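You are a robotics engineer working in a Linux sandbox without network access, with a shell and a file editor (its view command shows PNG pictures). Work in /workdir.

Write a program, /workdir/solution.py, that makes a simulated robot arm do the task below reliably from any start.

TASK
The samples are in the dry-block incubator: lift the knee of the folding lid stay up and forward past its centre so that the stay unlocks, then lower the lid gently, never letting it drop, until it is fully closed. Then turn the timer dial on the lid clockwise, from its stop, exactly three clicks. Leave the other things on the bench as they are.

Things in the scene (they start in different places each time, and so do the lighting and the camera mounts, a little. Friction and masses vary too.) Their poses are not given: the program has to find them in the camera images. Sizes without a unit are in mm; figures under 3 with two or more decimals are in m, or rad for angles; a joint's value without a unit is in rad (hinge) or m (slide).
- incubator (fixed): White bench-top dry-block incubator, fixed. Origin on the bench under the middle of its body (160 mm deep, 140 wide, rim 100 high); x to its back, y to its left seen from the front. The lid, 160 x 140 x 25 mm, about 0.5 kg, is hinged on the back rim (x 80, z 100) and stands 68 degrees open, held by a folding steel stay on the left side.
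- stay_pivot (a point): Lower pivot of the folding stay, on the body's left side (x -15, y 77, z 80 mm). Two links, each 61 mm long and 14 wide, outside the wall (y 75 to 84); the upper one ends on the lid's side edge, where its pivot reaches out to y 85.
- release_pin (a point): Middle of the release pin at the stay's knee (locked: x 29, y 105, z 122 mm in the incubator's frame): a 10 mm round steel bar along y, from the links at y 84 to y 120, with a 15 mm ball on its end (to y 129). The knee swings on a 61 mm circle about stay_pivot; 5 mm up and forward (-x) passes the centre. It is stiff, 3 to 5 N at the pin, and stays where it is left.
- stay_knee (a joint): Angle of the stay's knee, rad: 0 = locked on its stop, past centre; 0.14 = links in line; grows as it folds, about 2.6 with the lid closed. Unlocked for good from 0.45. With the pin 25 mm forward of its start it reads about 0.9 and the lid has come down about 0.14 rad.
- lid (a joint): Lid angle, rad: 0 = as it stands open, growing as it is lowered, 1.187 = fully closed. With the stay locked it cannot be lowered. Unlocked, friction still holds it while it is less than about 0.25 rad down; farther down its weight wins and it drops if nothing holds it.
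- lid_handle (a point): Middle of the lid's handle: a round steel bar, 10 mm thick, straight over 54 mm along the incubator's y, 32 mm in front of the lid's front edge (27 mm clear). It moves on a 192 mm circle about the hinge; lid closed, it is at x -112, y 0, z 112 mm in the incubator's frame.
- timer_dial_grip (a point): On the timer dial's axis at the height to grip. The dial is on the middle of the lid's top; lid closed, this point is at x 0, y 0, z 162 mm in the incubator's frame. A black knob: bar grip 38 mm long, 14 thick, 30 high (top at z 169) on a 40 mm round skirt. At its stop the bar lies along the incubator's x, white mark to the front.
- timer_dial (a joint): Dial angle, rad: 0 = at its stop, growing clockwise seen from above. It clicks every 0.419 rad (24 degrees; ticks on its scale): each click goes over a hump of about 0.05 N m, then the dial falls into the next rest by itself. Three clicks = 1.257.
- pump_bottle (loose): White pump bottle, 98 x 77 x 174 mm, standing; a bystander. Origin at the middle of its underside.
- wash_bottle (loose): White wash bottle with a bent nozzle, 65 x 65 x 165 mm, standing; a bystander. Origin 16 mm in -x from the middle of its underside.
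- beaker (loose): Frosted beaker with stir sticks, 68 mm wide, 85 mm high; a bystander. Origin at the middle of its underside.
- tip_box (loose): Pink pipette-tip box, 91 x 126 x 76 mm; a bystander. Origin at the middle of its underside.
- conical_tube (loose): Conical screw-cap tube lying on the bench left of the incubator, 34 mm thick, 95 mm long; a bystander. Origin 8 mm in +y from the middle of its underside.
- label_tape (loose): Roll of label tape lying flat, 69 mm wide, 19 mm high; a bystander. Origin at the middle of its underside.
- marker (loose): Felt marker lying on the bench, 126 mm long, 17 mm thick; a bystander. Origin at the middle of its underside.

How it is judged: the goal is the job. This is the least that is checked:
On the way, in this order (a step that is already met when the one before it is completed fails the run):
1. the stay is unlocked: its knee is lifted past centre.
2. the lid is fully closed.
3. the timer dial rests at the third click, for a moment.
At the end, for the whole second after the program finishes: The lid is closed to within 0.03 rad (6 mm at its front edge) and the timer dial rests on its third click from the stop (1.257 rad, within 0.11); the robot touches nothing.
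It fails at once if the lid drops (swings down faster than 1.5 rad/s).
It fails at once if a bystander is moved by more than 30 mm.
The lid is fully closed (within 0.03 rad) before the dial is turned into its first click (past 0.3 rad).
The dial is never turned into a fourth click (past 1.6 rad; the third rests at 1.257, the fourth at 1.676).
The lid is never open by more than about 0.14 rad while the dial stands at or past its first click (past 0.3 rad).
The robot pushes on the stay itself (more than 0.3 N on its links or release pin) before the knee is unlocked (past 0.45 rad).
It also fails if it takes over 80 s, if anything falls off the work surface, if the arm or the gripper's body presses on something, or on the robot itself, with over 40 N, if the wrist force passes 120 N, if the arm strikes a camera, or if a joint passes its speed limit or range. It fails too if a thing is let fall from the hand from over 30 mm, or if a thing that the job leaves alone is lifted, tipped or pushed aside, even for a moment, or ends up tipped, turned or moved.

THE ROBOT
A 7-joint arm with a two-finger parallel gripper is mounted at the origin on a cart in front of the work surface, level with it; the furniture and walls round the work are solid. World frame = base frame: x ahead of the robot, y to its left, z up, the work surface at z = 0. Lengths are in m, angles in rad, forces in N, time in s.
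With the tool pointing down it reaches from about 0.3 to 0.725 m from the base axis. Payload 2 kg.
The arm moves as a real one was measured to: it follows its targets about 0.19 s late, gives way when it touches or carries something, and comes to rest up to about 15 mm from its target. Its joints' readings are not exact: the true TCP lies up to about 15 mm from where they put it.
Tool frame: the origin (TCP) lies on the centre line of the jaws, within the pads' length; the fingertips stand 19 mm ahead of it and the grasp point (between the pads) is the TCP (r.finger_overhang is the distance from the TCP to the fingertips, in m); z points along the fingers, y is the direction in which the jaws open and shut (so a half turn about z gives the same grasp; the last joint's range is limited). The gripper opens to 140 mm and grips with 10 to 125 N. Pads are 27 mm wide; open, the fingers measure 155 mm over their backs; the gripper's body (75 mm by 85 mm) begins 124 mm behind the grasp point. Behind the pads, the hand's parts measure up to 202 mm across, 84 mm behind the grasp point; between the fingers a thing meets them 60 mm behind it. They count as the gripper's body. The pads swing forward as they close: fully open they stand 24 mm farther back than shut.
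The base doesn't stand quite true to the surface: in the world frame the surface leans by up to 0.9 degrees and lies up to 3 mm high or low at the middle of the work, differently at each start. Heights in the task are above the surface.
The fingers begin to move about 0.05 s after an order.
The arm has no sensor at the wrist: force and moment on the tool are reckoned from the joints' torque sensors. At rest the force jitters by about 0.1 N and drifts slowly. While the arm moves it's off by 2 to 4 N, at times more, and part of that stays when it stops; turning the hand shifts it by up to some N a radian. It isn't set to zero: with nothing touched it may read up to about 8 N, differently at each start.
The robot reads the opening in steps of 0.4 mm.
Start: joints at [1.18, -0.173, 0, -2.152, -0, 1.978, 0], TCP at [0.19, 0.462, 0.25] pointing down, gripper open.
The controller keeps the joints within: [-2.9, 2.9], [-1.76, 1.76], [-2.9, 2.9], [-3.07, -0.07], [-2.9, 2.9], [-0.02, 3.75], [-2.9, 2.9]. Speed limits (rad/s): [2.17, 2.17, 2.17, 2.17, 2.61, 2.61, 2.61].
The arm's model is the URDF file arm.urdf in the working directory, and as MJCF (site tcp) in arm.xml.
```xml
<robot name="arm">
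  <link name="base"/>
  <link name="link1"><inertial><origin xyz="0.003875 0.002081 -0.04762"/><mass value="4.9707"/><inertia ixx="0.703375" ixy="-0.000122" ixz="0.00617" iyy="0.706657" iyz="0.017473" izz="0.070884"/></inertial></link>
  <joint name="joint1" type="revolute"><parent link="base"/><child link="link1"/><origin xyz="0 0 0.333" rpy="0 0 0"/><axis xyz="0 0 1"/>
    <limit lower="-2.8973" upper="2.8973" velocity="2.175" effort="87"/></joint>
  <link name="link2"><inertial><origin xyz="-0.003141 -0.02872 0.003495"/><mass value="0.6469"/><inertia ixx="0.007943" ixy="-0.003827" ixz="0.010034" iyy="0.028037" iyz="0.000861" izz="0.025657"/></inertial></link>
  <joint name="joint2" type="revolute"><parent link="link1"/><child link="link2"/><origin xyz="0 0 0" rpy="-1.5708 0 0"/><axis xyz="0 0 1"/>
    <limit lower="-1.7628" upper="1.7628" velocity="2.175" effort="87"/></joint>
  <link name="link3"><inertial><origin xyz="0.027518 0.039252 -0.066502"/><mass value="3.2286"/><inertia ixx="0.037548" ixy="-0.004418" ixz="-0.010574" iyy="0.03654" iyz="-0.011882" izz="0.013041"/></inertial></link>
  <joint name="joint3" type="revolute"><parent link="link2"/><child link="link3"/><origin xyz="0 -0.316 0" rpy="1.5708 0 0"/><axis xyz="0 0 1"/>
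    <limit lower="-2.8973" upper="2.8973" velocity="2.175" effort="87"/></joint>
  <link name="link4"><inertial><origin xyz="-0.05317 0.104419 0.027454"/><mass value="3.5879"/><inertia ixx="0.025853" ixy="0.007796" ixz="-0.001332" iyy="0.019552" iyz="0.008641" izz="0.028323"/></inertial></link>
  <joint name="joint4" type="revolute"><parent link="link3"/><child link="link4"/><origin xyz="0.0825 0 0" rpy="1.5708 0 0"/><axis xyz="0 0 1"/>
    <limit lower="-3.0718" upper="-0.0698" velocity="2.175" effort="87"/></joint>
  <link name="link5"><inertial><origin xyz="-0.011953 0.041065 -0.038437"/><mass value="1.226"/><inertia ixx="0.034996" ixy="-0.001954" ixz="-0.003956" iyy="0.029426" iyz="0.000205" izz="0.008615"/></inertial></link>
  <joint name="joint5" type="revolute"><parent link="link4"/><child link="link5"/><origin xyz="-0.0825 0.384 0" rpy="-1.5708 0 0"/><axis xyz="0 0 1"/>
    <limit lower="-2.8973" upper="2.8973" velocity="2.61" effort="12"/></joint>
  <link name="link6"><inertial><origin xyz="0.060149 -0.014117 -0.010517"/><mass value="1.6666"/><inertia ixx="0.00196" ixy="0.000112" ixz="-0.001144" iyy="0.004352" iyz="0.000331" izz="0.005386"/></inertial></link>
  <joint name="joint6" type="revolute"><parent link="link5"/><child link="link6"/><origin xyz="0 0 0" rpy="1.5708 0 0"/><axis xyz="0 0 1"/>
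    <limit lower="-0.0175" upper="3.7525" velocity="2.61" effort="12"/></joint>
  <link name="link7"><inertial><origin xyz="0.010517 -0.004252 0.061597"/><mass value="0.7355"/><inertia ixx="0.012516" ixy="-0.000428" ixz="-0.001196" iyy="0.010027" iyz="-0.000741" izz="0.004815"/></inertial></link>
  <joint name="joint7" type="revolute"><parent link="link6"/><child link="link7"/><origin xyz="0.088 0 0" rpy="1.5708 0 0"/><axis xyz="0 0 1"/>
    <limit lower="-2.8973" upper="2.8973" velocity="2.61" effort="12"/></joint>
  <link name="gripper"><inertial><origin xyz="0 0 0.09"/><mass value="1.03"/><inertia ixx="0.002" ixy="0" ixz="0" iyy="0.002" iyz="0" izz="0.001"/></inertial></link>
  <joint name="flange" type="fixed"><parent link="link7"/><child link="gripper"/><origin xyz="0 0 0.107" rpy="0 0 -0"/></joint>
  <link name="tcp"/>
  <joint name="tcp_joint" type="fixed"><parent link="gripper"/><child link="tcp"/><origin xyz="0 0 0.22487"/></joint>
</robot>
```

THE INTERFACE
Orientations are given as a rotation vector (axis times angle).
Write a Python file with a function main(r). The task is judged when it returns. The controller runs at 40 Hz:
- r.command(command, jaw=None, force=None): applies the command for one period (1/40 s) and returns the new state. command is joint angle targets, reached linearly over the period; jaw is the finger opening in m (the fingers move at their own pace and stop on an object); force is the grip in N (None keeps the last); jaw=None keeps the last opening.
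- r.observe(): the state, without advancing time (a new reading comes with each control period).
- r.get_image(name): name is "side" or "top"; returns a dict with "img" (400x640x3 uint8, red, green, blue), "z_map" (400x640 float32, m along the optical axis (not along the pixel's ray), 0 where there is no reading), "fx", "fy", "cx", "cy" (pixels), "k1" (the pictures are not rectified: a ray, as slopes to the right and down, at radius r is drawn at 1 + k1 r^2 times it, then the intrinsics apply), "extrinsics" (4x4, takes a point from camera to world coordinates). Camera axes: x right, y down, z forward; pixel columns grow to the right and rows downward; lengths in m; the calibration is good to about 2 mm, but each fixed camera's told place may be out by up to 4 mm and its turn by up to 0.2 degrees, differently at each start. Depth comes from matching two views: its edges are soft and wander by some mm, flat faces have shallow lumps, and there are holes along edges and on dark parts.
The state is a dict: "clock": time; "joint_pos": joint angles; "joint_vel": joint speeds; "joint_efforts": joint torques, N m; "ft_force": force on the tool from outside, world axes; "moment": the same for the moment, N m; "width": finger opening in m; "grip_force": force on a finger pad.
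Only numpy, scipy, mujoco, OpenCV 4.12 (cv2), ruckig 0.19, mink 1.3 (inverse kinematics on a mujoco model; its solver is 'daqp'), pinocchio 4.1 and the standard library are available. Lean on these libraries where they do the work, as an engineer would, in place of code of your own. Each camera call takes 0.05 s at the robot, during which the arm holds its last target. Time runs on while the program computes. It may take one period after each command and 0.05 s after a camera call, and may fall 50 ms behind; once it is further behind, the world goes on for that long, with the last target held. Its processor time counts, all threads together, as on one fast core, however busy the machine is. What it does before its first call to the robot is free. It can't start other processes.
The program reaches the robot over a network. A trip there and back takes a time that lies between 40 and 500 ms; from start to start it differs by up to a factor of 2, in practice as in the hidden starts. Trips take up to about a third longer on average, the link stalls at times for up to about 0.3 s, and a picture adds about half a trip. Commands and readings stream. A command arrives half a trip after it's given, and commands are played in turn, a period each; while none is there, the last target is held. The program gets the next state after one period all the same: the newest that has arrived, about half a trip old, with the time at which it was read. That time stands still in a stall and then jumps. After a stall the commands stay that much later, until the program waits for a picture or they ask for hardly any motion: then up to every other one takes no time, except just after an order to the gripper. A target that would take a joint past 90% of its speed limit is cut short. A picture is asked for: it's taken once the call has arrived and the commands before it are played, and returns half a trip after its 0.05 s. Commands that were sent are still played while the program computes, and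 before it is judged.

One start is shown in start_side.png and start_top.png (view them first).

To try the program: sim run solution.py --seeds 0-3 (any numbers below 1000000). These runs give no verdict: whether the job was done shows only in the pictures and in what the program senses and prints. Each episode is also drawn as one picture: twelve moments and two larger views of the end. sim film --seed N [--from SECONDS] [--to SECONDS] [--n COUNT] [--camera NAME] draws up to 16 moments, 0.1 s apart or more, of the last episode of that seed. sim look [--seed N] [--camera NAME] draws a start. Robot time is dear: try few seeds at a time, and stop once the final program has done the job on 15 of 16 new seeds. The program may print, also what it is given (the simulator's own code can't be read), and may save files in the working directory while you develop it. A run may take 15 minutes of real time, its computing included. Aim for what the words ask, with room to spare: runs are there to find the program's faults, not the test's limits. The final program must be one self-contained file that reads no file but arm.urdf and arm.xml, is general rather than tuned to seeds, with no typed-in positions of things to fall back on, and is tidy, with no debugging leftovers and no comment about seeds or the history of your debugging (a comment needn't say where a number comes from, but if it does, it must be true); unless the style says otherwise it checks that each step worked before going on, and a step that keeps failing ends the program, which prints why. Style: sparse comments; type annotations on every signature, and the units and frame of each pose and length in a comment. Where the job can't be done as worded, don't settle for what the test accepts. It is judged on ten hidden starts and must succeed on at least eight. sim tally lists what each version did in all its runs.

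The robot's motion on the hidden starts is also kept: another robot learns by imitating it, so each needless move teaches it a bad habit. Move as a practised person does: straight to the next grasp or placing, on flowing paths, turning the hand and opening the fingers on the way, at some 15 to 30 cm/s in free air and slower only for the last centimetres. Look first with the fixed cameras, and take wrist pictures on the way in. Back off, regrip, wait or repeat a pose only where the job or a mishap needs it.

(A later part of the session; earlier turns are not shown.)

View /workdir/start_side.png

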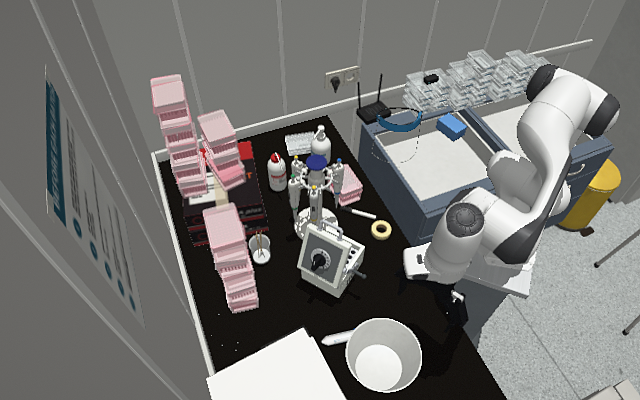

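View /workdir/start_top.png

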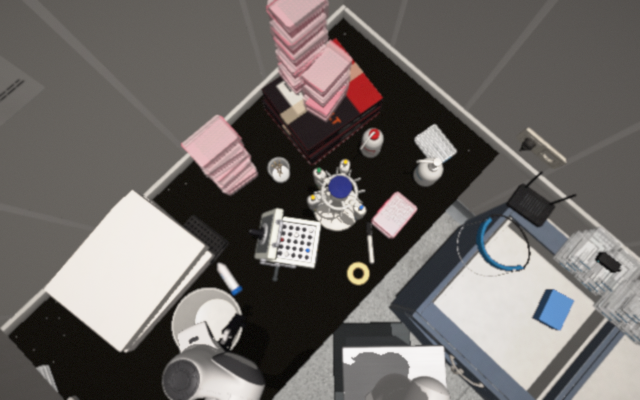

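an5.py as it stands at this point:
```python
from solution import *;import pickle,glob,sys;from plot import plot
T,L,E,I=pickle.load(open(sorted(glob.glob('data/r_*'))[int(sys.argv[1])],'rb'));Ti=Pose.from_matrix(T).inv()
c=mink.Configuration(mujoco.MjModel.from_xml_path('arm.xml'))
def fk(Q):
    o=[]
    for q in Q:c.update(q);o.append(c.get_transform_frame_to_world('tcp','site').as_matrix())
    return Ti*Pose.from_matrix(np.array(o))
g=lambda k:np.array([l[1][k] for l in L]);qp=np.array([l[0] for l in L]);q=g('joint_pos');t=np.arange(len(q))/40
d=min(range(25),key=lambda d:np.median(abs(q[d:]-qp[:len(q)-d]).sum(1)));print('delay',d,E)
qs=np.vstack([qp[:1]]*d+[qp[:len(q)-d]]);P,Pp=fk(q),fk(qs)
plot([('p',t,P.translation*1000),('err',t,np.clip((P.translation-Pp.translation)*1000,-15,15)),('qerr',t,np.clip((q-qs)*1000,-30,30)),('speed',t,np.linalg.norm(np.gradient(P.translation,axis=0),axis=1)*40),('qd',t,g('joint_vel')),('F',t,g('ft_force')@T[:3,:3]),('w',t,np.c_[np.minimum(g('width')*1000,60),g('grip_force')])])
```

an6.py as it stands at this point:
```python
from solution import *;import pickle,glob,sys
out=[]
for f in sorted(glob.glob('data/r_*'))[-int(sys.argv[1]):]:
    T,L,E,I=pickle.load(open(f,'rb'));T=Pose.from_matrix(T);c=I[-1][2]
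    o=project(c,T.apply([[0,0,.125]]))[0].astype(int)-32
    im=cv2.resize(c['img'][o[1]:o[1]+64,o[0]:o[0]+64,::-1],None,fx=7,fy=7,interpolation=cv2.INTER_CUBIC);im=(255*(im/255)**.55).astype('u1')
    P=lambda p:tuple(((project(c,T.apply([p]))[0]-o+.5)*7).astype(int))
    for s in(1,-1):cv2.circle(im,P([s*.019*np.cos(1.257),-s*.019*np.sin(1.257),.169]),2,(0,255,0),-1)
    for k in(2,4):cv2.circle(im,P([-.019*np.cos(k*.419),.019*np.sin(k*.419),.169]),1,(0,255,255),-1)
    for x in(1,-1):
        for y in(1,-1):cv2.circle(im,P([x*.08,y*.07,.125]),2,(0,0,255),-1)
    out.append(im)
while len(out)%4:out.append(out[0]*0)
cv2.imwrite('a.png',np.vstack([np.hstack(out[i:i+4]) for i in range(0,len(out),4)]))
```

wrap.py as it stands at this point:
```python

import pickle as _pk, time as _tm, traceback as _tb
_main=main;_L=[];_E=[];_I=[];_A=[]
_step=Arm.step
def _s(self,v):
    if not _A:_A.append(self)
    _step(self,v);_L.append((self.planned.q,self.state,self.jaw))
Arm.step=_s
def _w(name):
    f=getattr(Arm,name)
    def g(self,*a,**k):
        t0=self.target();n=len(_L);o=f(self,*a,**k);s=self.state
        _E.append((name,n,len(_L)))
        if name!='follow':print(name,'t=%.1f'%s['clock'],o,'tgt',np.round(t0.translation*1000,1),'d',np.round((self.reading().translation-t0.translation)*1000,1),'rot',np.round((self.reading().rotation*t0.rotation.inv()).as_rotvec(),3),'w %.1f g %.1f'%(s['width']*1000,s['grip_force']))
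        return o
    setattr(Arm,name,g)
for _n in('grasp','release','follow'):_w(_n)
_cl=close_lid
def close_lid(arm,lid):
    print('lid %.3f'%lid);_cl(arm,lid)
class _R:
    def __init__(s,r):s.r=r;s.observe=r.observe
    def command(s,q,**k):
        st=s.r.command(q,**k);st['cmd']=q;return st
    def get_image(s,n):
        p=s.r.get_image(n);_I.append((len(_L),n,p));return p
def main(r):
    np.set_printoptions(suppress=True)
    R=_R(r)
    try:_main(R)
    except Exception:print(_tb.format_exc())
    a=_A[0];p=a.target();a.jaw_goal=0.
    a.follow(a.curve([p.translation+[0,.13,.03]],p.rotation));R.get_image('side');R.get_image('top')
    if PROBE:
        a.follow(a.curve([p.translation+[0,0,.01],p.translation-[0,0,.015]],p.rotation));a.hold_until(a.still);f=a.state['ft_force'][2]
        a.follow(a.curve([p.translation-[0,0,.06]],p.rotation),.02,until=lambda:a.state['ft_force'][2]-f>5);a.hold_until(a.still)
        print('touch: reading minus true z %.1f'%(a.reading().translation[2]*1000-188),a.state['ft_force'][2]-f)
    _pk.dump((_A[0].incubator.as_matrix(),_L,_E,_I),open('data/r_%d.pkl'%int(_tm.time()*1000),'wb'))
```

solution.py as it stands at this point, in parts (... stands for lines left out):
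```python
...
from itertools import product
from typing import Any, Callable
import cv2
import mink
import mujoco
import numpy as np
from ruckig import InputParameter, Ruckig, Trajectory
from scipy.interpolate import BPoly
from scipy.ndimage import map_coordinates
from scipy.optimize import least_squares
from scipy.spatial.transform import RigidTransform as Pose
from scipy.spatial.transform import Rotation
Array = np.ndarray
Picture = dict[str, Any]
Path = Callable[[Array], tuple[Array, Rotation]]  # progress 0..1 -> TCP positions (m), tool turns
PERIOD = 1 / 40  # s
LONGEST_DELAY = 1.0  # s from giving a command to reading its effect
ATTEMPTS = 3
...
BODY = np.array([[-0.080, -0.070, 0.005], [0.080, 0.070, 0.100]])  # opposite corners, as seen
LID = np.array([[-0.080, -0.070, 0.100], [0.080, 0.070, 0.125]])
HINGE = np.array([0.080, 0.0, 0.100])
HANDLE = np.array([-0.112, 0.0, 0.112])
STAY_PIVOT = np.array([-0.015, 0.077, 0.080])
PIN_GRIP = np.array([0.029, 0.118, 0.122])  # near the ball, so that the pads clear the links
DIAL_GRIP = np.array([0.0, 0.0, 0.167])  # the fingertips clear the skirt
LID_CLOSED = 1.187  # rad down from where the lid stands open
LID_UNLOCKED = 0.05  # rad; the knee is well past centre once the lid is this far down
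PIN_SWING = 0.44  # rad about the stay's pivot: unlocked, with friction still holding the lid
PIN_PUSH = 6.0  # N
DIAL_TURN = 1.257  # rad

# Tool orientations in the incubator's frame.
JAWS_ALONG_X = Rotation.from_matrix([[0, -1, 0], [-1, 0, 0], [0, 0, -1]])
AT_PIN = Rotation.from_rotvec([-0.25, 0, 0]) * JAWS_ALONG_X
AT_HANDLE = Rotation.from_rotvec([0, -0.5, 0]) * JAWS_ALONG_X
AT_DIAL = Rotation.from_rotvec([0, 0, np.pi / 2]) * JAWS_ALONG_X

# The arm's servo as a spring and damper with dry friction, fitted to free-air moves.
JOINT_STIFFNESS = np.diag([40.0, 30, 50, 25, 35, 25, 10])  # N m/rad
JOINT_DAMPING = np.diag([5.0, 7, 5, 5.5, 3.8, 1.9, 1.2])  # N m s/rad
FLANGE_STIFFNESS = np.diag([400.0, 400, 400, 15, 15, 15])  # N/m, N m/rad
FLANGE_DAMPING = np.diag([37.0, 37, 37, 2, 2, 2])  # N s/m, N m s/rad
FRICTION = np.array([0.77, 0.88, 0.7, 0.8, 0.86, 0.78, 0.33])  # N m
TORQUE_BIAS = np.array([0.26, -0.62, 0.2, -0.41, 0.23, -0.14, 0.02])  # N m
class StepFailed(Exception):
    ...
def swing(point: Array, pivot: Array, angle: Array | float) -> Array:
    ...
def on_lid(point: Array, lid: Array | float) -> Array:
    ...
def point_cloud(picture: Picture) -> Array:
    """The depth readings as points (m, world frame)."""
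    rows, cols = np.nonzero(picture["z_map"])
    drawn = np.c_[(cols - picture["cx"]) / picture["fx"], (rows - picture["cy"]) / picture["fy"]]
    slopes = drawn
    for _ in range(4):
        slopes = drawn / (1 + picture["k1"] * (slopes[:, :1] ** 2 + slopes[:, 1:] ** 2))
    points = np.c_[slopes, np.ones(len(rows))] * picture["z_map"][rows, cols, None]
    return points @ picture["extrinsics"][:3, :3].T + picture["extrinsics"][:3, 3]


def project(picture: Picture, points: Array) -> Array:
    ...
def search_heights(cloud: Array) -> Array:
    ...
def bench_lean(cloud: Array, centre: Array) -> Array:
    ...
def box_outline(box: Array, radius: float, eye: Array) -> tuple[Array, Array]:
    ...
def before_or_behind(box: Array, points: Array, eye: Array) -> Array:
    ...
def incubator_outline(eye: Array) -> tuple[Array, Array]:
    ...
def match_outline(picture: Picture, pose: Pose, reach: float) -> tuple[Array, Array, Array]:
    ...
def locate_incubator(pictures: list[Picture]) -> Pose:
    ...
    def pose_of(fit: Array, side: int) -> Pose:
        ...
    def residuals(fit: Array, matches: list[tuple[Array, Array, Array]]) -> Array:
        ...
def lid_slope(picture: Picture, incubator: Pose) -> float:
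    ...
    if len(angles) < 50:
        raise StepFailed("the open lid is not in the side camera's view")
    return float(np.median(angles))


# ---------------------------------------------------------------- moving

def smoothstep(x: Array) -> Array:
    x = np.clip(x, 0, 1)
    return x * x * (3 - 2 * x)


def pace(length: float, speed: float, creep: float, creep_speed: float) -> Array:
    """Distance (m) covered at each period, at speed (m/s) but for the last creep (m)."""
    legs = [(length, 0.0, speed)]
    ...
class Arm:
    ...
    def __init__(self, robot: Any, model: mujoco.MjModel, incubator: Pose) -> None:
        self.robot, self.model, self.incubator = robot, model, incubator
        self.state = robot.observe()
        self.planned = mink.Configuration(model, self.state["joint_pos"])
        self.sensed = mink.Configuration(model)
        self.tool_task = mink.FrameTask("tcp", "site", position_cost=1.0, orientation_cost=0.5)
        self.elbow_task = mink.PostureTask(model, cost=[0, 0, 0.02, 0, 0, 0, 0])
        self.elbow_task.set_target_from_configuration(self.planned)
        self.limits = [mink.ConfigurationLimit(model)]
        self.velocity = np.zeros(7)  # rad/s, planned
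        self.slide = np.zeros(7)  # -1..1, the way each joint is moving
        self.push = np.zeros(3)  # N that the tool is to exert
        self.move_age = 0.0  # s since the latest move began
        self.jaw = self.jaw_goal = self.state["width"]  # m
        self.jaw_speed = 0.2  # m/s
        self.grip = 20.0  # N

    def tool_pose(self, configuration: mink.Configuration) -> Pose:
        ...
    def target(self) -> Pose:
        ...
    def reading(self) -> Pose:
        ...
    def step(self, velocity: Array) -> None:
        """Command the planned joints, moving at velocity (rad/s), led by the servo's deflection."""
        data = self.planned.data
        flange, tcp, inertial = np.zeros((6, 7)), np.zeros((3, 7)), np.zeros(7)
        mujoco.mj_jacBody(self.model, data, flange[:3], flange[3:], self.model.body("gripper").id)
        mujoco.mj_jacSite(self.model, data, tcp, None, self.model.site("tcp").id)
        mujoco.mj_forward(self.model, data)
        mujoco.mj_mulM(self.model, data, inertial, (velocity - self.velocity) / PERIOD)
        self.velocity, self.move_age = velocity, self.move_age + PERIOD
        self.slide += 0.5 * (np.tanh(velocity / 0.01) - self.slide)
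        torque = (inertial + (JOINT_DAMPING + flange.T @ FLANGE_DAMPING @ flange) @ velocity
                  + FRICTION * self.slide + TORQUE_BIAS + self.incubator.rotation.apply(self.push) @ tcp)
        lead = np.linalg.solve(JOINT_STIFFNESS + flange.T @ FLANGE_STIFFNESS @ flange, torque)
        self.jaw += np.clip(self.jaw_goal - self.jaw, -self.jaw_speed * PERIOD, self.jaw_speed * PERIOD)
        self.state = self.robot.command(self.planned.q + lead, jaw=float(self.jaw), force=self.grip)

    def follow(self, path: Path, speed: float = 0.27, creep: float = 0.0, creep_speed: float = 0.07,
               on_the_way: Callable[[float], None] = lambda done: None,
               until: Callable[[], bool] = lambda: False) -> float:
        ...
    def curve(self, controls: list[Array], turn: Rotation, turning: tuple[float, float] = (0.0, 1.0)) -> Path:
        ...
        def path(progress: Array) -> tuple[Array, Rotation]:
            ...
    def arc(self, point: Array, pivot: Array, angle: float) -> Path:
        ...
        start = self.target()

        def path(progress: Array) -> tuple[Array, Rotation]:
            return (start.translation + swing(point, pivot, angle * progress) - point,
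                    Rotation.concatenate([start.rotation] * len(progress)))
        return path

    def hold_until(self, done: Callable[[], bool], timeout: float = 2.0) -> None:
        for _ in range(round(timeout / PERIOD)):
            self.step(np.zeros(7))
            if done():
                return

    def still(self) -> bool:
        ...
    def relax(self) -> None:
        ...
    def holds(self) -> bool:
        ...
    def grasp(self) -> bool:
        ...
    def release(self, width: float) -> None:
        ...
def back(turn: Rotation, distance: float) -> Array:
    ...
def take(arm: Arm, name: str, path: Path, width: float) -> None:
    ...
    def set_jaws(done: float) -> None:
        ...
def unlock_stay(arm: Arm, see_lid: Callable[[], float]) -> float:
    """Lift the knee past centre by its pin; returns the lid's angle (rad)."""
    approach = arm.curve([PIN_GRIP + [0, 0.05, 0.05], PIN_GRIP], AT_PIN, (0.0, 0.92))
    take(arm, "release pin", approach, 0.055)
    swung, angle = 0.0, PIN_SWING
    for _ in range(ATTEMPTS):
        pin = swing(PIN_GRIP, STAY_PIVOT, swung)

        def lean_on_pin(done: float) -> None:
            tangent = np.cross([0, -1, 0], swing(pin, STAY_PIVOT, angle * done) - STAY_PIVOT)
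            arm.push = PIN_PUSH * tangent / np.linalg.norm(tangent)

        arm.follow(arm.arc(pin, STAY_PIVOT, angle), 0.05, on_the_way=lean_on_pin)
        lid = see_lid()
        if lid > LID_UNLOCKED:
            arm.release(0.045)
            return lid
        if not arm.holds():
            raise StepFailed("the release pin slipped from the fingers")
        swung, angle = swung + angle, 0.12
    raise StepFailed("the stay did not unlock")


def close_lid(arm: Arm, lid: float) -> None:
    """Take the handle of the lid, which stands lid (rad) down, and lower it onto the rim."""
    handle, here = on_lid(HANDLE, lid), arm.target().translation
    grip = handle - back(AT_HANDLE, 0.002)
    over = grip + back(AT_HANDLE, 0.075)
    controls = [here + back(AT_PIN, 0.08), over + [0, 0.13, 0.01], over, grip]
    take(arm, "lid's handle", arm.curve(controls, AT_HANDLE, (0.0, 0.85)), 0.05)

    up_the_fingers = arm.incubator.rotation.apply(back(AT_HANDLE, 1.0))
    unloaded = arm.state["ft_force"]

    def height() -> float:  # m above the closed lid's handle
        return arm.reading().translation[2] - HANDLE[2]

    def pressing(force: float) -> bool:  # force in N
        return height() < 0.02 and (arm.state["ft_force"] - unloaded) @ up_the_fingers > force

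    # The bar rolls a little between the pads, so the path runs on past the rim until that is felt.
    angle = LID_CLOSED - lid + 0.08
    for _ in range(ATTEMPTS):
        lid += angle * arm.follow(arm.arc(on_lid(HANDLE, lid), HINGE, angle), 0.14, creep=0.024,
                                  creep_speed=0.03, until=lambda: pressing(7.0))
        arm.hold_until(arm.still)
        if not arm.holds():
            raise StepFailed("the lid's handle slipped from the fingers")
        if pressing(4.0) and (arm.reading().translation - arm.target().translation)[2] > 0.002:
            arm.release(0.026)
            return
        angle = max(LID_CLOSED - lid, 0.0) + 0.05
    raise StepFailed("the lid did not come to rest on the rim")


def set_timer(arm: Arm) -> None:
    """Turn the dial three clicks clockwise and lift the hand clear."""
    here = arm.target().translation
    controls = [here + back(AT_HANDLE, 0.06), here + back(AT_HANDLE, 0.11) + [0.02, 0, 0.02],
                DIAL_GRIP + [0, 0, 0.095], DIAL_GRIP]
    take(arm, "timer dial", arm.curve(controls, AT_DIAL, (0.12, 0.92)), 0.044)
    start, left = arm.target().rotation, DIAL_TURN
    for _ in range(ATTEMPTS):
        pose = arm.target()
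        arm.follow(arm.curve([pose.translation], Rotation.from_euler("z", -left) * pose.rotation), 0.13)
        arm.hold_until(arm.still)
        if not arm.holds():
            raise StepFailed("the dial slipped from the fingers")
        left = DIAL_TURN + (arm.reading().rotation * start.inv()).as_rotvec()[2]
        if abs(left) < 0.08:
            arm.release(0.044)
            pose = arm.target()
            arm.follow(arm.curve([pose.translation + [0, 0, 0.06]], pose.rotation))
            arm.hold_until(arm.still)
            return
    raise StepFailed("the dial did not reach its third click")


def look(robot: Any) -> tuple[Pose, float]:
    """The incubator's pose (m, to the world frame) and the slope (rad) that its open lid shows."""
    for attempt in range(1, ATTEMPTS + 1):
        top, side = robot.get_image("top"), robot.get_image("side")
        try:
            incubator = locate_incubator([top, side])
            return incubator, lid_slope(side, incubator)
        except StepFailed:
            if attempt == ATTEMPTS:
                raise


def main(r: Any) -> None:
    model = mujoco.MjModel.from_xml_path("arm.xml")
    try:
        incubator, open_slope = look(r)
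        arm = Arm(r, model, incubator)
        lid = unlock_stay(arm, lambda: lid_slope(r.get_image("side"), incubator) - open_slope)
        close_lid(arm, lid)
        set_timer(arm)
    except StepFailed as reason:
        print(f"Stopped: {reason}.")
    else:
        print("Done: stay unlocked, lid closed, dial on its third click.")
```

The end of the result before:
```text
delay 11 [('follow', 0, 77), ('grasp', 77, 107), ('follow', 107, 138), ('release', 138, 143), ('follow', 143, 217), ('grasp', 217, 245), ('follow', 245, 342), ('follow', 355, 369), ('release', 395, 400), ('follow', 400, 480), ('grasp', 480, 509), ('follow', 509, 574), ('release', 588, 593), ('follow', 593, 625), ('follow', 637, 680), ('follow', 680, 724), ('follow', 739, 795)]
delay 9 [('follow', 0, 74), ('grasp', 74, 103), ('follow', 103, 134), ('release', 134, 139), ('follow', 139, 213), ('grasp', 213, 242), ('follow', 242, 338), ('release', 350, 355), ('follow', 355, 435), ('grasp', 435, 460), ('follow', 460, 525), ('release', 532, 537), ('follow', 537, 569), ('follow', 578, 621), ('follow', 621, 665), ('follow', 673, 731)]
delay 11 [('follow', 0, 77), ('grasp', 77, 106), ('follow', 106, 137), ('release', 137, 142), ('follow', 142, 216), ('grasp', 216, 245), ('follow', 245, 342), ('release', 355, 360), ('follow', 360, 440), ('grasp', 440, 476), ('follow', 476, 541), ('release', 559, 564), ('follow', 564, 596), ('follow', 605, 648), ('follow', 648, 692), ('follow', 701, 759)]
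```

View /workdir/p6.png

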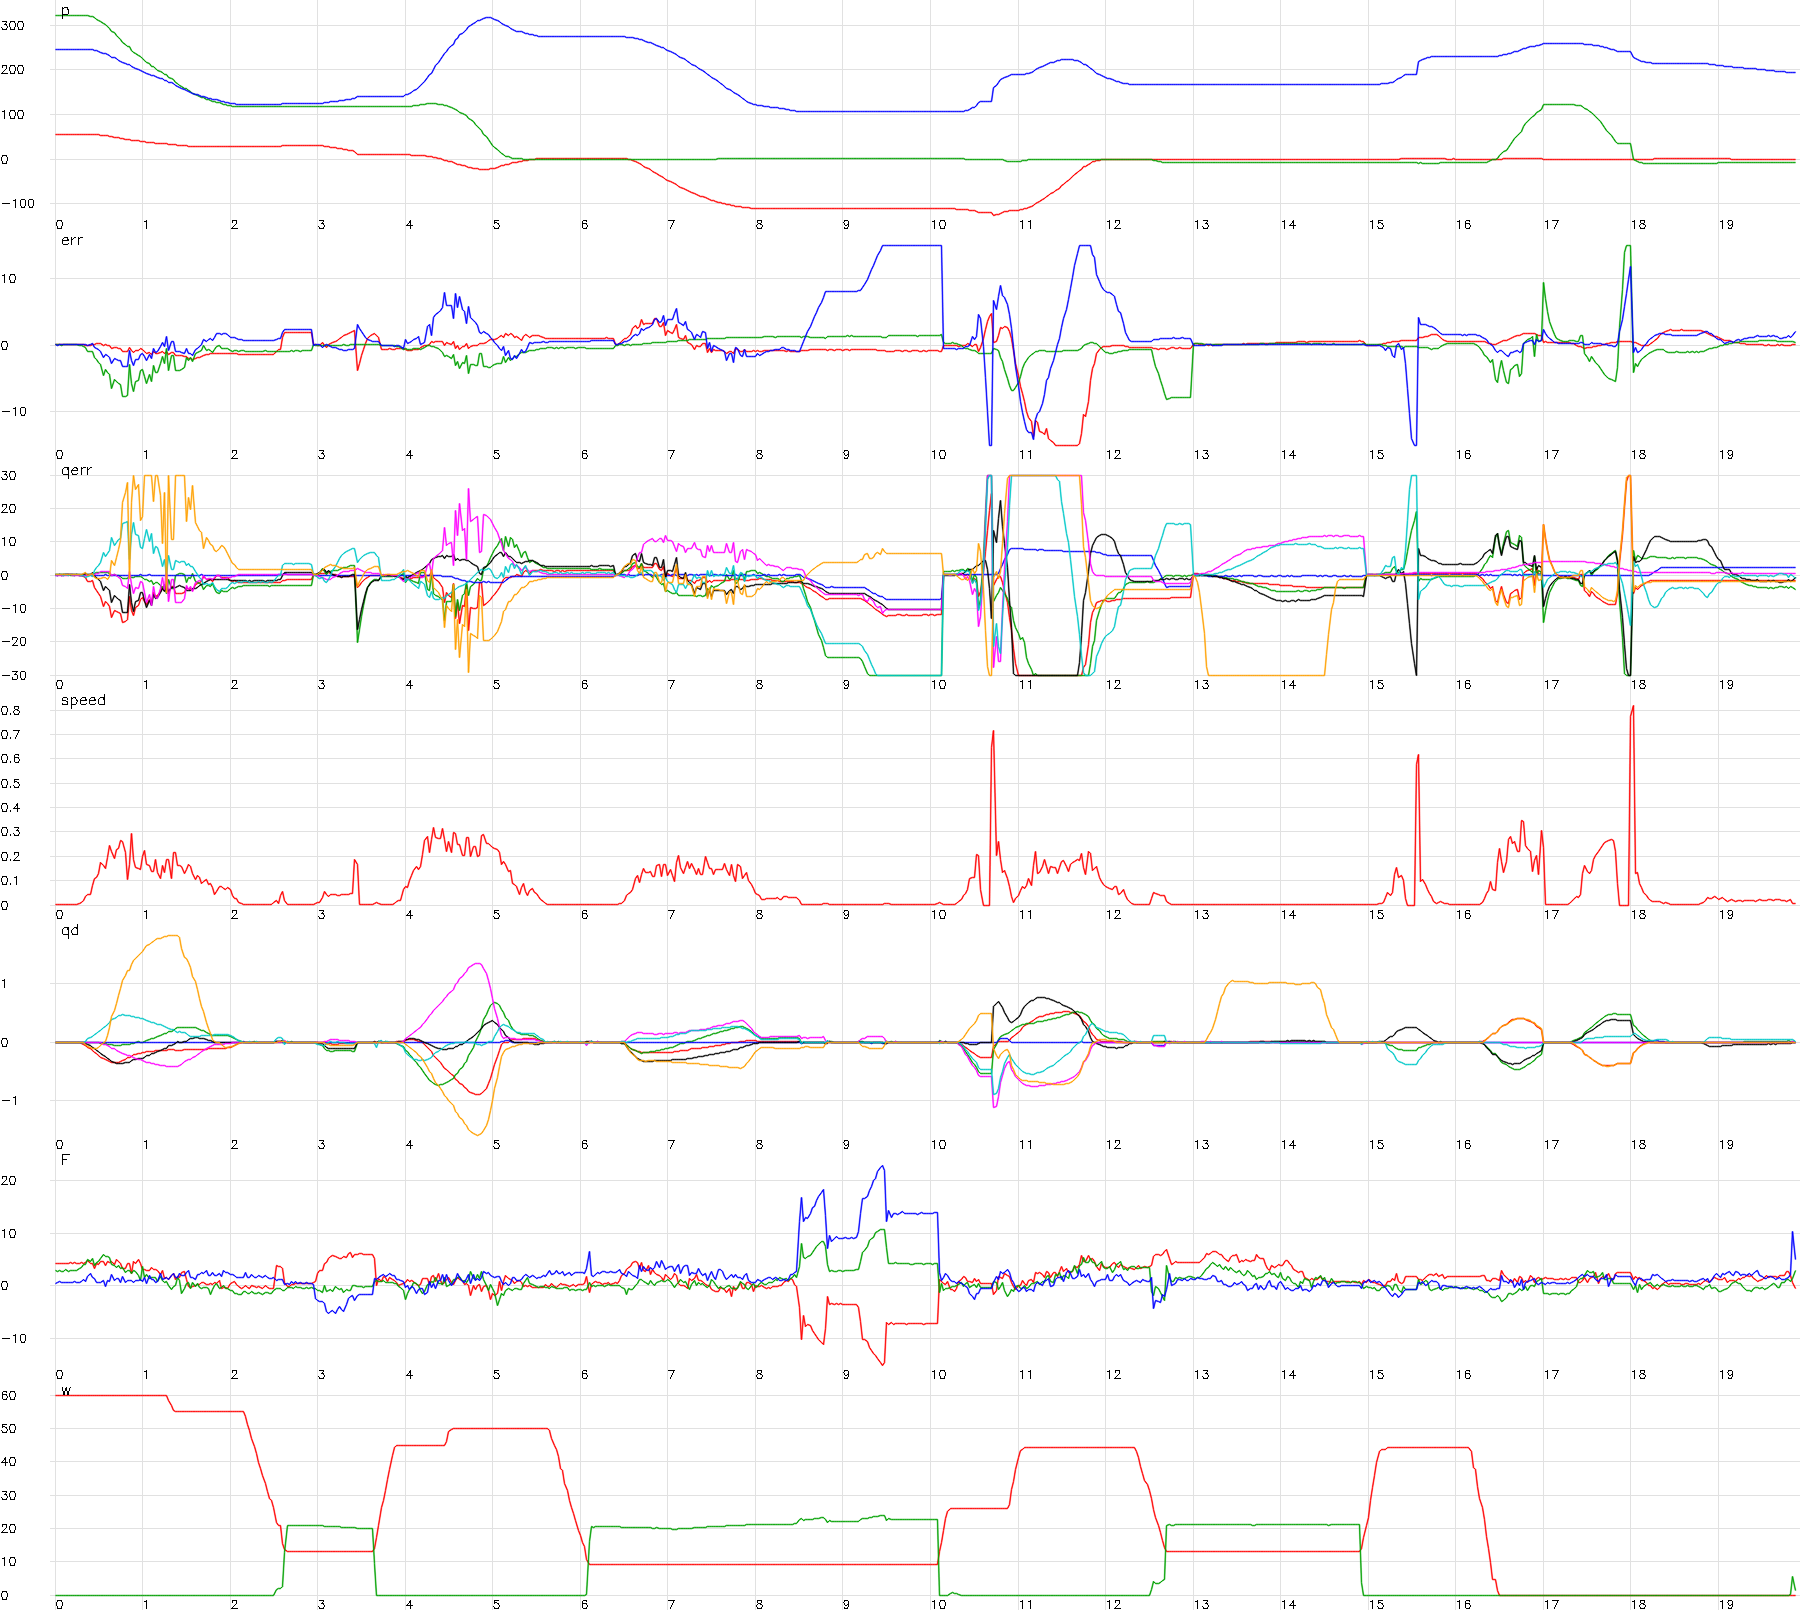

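```bash
cd /workdir; python - <<'E'
s=open('solution.py').read()
def R(a,b):
    global s
    assert s.count(a)==1,a
    s=s.replace(a,b)
a=s.index("    unloaded = arm.state");b=s.index("    # The bar rolls")
s=s[:a]+'''    loads: list[float] = []  # N

    def near_rim() -> bool:
        return arm.reading().translation[2] < HANDLE[2] + 0.02

    def feels_rim() -> bool:
        loads.append(arm.state["ft_force"] @ up_the_fingers)
        return loads[-1] - np.median(loads) > 7.0 and near_rim()

'''+s[b:]
R("until=lambda: pressing(7.0))","until=feels_rim)")
R("""        if pressing(4.0) and (arm.reading().translation - arm.target().translation)[2] > 0.002:
""","""        held_up = (arm.reading().translation - arm.target().translation)[2] > 0.003
        if held_up:
            if not near_rim():
                raise StepFailed("the lid stopped short of the rim")
""")
R("# The arm's servo as a spring and damper with dry friction, fitted to free-air moves.","""# Where the joint readings put the TCP less where it is (m, world frame), averaged from touches.
READING_ERROR = np.array([0.008, 0.0, 0.0045])

# The arm's servo, modelled as springs and dampers with dry friction.""")
R("        self.robot, self.model, self.incubator = robot, model, incubator\n","        self.robot, self.model = robot, model\n        self.incubator = Pose.from_translation(READING_ERROR) * incubator\n")
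R('''    return points @ picture["extrinsics"][:3, :3].T + picture["extrinsics"][:3, 3]''','''    return np.einsum("ij,nj->ni", picture["extrinsics"][:3, :3], points) + picture["extrinsics"][:3, 3]''')
R('''    model = mujoco.MjModel.from_xml_path("arm.xml")
''','''    cv2.setNumThreads(1)
    model = mujoco.MjModel.from_xml_path("arm.xml")
''')
R("[0, 0, 0.06]], pose","[0, 0, 0.05]], pose")
a=s.index("    for attempt in range(1, ATTEMPTS + 1)");b=s.index("def main")
s=s[:a]+'''    for _ in range(ATTEMPTS):
        top, side = robot.get_image("top"), robot.get_image("side")
        try:
            incubator = locate_incubator([top, side])
            return incubator, lid_slope(side, incubator)
        except StepFailed as reason:
            failure = reason
    raise failure


'''+s[b:]
R("def smoothstep(x: Array) -> Array:\n    x = np.clip(x, 0, 1)\n    return x * x * (3 - 2 * x)","def smoothstep(share: Array) -> Array:\n    share = np.clip(share, 0, 1)\n    return share * share * (3 - 2 * share)")
R("""        mujoco.mj_forward(self.model, data)
""","")
R("        data = self.planned.data\n","        data = self.planned.data\n        mujoco.mj_forward(self.model, data)\n")
R("    def hold_until(self, done: Callable[[], bool], timeout: float = 2.0) -> None:\n        for _ in range(round(timeout / PERIOD)):","    def hold_until(self, done: Callable[[], bool]) -> None:\n        for _ in range(round(2 * LONGEST_DELAY / PERIOD)):")
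open('solution.py','w').write(s)
E
sed -i "s/_A\[0\].incubator.as_matrix()/(Pose.from_translation(-READING_ERROR)*_A[0].incubator).as_matrix()/" wrap.py
(cat solution.py wrap.py; echo PROBE=False) > dev.py; sim run dev.py --seeds 20-23; python an5.py -1; python an6.py 4
cat > an7.py <<'E'
from solution import *;import pickle,glob,sys
c=mink.Configuration(mujoco.MjModel.from_xml_path('arm.xml'))
for f in sorted(glob.glob('data/r_*'))[-int(sys.argv[1]):]:
    T,L,E,I=pickle.load(open(f,'rb'));g=lambda k:np.array([l[1][k] for l in L])
    gr=[e for e in E if e[0]=='grasp'];re=[e for e in E if e[0]=='release'];v=[]
    for i in range(gr[1][1],re[1][2]+12):
        c.update(L[i][1]['joint_pos']);J=np.zeros((3,7));mujoco.mj_jacSite(c.model,c.data,J,None,0);v.append(np.linalg.norm(J@L[i][1]['joint_vel'])/.192)
    gf=g('grip_force');st=[gf[a[2]+16:b[1]+6].max() for a,b in zip(re,gr[1:])]+[gf[:gr[0][1]+6].max(),gf[re[2][2]+16:re[2][2]+45].max()]
    print('lid peak rad/s %.2f'%max(v),'pad force in transit',np.round(st,1),'moves',sum(e[0]=='follow' for e in E))
E
python an7.py 4
```

View /workdir/p.png

View /workdir/a.png

```text
seed 20: ran (18.58 s, 0.38 s of it while the program computed)
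  peaks (forces smoothed over 0.04 s; joint_speed as a share of its limit): {'wrist_N': 19.01, 'joint_speed': 0.71}
  printed:
    grasp t=3.5 True tgt [ 29. 118. 122.] d [ 4.1 -1.7  3.4] rot [-0.001 -0.012 -0.003] w 13.1 g 14.1
    release t=4.8 None tgt [ 11.  116.3 140.1] d [1.8 0.2 0.4] rot [-0.001 -0.008 -0.003] w 12.4 g 20.7
    lid 0.091
    grasp t=7.4 True tgt [  3.9  -0.  274.5] d [ 0.2 -0.5  0. ] rot [-0.    -0.     0.001] w 8.8 g 20.5
    release t=10.2 None tgt [-111.2   -0.5   99. ] d [-4.   0.8  4.4] rot [ 0.002 -0.005  0.001] w 8.8 g 22.1
    grasp t=12.8 True tgt [  0.   0. 167.] d [-0.5 -0.5  0.7] rot [ 0.    -0.003  0.002] w 12.8 g 21.1
    release t=14.7 None tgt [ -0.5  -0.5 167.7] d [2.1 3.1 0.1] rot [ 0.003 -0.002 -0.003] w 12.8 g 20.7
    Done: stay unlocked, lid closed, dial on its third click.
seed 21: ran (18.41 s, 0.33 s of it while the program computed)
  peaks (forces smoothed over 0.04 s; joint_speed as a share of its limit): {'wrist_N': 21.45, 'joint_speed': 0.69}
  printed:
    grasp t=3.4 True tgt [ 29. 118. 122.] d [-0.7 -1.3  1.3] rot [-0.    -0.001 -0.004] w 12.8 g 21.3
    release t=4.5 None tgt [  6.3 116.7 138. ] d [2.2 0.1 0.9] rot [-0.002 -0.009 -0.001] w 12.8 g 20.3
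    lid 0.080
    grasp t=7.1 True tgt [  5.8  -0.  275.3] d [ 0.3 -0.5  0.3] rot [-0.    -0.     0.001] w 9.1 g 20.6
    release t=10.0 None tgt [-111.1   -0.5   98.2] d [-3.3  0.4  7. ] rot [ 0.001 -0.01   0.001] w 9.1 g 22.2
    grasp t=12.6 True tgt [  0.  -0. 167.] d [-0.9 -3.9  0.8] rot [-0.004 -0.004 -0.   ] w 13.1 g 21.3
    release t=14.5 None tgt [ -0.9  -3.9 167.8] d [-1.1 -2.1 -0. ] rot [ 0.001 -0.007 -0.008] w 13.1 g 21.2
    Done: stay unlocked, lid closed, dial on its third click.
seed 22: ran (18.75 s, 0.35 s of it while the program computed)
  peaks (forces smoothed over 0.04 s; joint_speed as a share of its limit): {'wrist_N': 19.74, 'joint_speed': 0.69}
  printed:
    grasp t=3.3 True tgt [ 29. 118. 122.] d [ 3.  -0.2  2.9] rot [-0.003 -0.01   0.001] w 12.8 g 22.4
    release t=4.4 None tgt [  9.9 117.8 139.6] d [1.7 0.2 0. ] rot [ 0.    -0.008 -0.003] w 12.8 g 21.3
    lid 0.116
    grasp t=7.1 True tgt [ -0.5  -0.  272.5] d [ 0.6 -0.6  0.2] rot [-0.001 -0.001  0.   ] w 8.8 g 19.9
    release t=10.2 None tgt [-110.8   -0.6   95. ] d [-3.4  0.5  9.6] rot [-0.002 -0.01  -0.   ] w 8.8 g 22.8
    grasp t=12.9 True tgt [  0.  -0. 167.] d [-1.1 -2.6  0.7] rot [-0.004 -0.003  0.   ] w 12.8 g 21.3
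    release t=14.9 None tgt [ -1.1  -2.6 167.7] d [1.8 2.  0.1] rot [ 0.001 -0.006 -0.005] w 12.8 g 20.9
    Done: stay unlocked, lid closed, dial on its third click.
seed 23: ran (19.24 s, 0.36 s of it while the program computed)
  peaks (forces smoothed over 0.04 s; joint_speed as a share of its limit): {'wrist_N': 23.32, 'joint_speed': 0.71}
  printed:
    grasp t=3.4 True tgt [ 29. 118. 122.] d [ 1.3 -1.4  2.1] rot [-0.001 -0.006 -0.003] w 12.8 g 21.5
    release t=4.6 None tgt [  8.2 116.6 138.9] d [2.3 0.1 0.4] rot [-0.001 -0.009 -0.002] w 12.8 g 20.5
    lid 0.077
    grasp t=7.3 True tgt [  6.4  -0.  275.6] d [ 0.4 -0.5  0.3] rot [-0.    -0.     0.001] w 9.1 g 20.4
    release t=10.5 None tgt [-111.    -0.5   95.4] d [-1.9  0.1 10.4] rot [ 0.    -0.016  0.002] w 9.1 g 22.3
    grasp t=13.2 True tgt [ -0.  -0. 167.] d [-0.6 -0.8  0.7] rot [-0.    -0.002  0.003] w 13.1 g 21.9
    release t=15.3 None tgt [ -0.6  -0.8 167.7] d [0.4 0.7 0. ] rot [ 0.002 -0.002 -0.006] w 13.1 g 21.7
    Done: stay unlocked, lid closed, dial on its third click.
seed 20 drawn, picture: /workdir/pics/film_24_20.png
seed 21 drawn, picture: /workdir/pics/film_24_21.png
seed 22 drawn, picture: /workdir/pics/film_24_22.png
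seed 23 drawn, picture: /workdir/pics/film_24_23.png
4 run
delay 12 [('follow', 0, 76), ('grasp', 76, 102), ('follow', 102, 133), ('release', 133, 138), ('follow', 138, 212), ('grasp', 212, 247), ('follow', 247, 351), ('release', 367, 372), ('follow', 372, 453), ('grasp', 453, 479), ('follow', 479, 544), ('release', 554, 559), ('follow', 559, 589), ('follow', 599, 642)]
lid peak rad/s 0.81 pad force in transit [0. 0. 0. 0.] moves 8
lid peak rad/s 0.82 pad force in transit [0. 0. 0. 0.] moves 8
lid peak rad/s 0.81 pad force in transit [0. 0. 0. 0.] moves 8
lid peak rad/s 0.81 pad force in transit [0. 0. 0. 0.] moves 8
```

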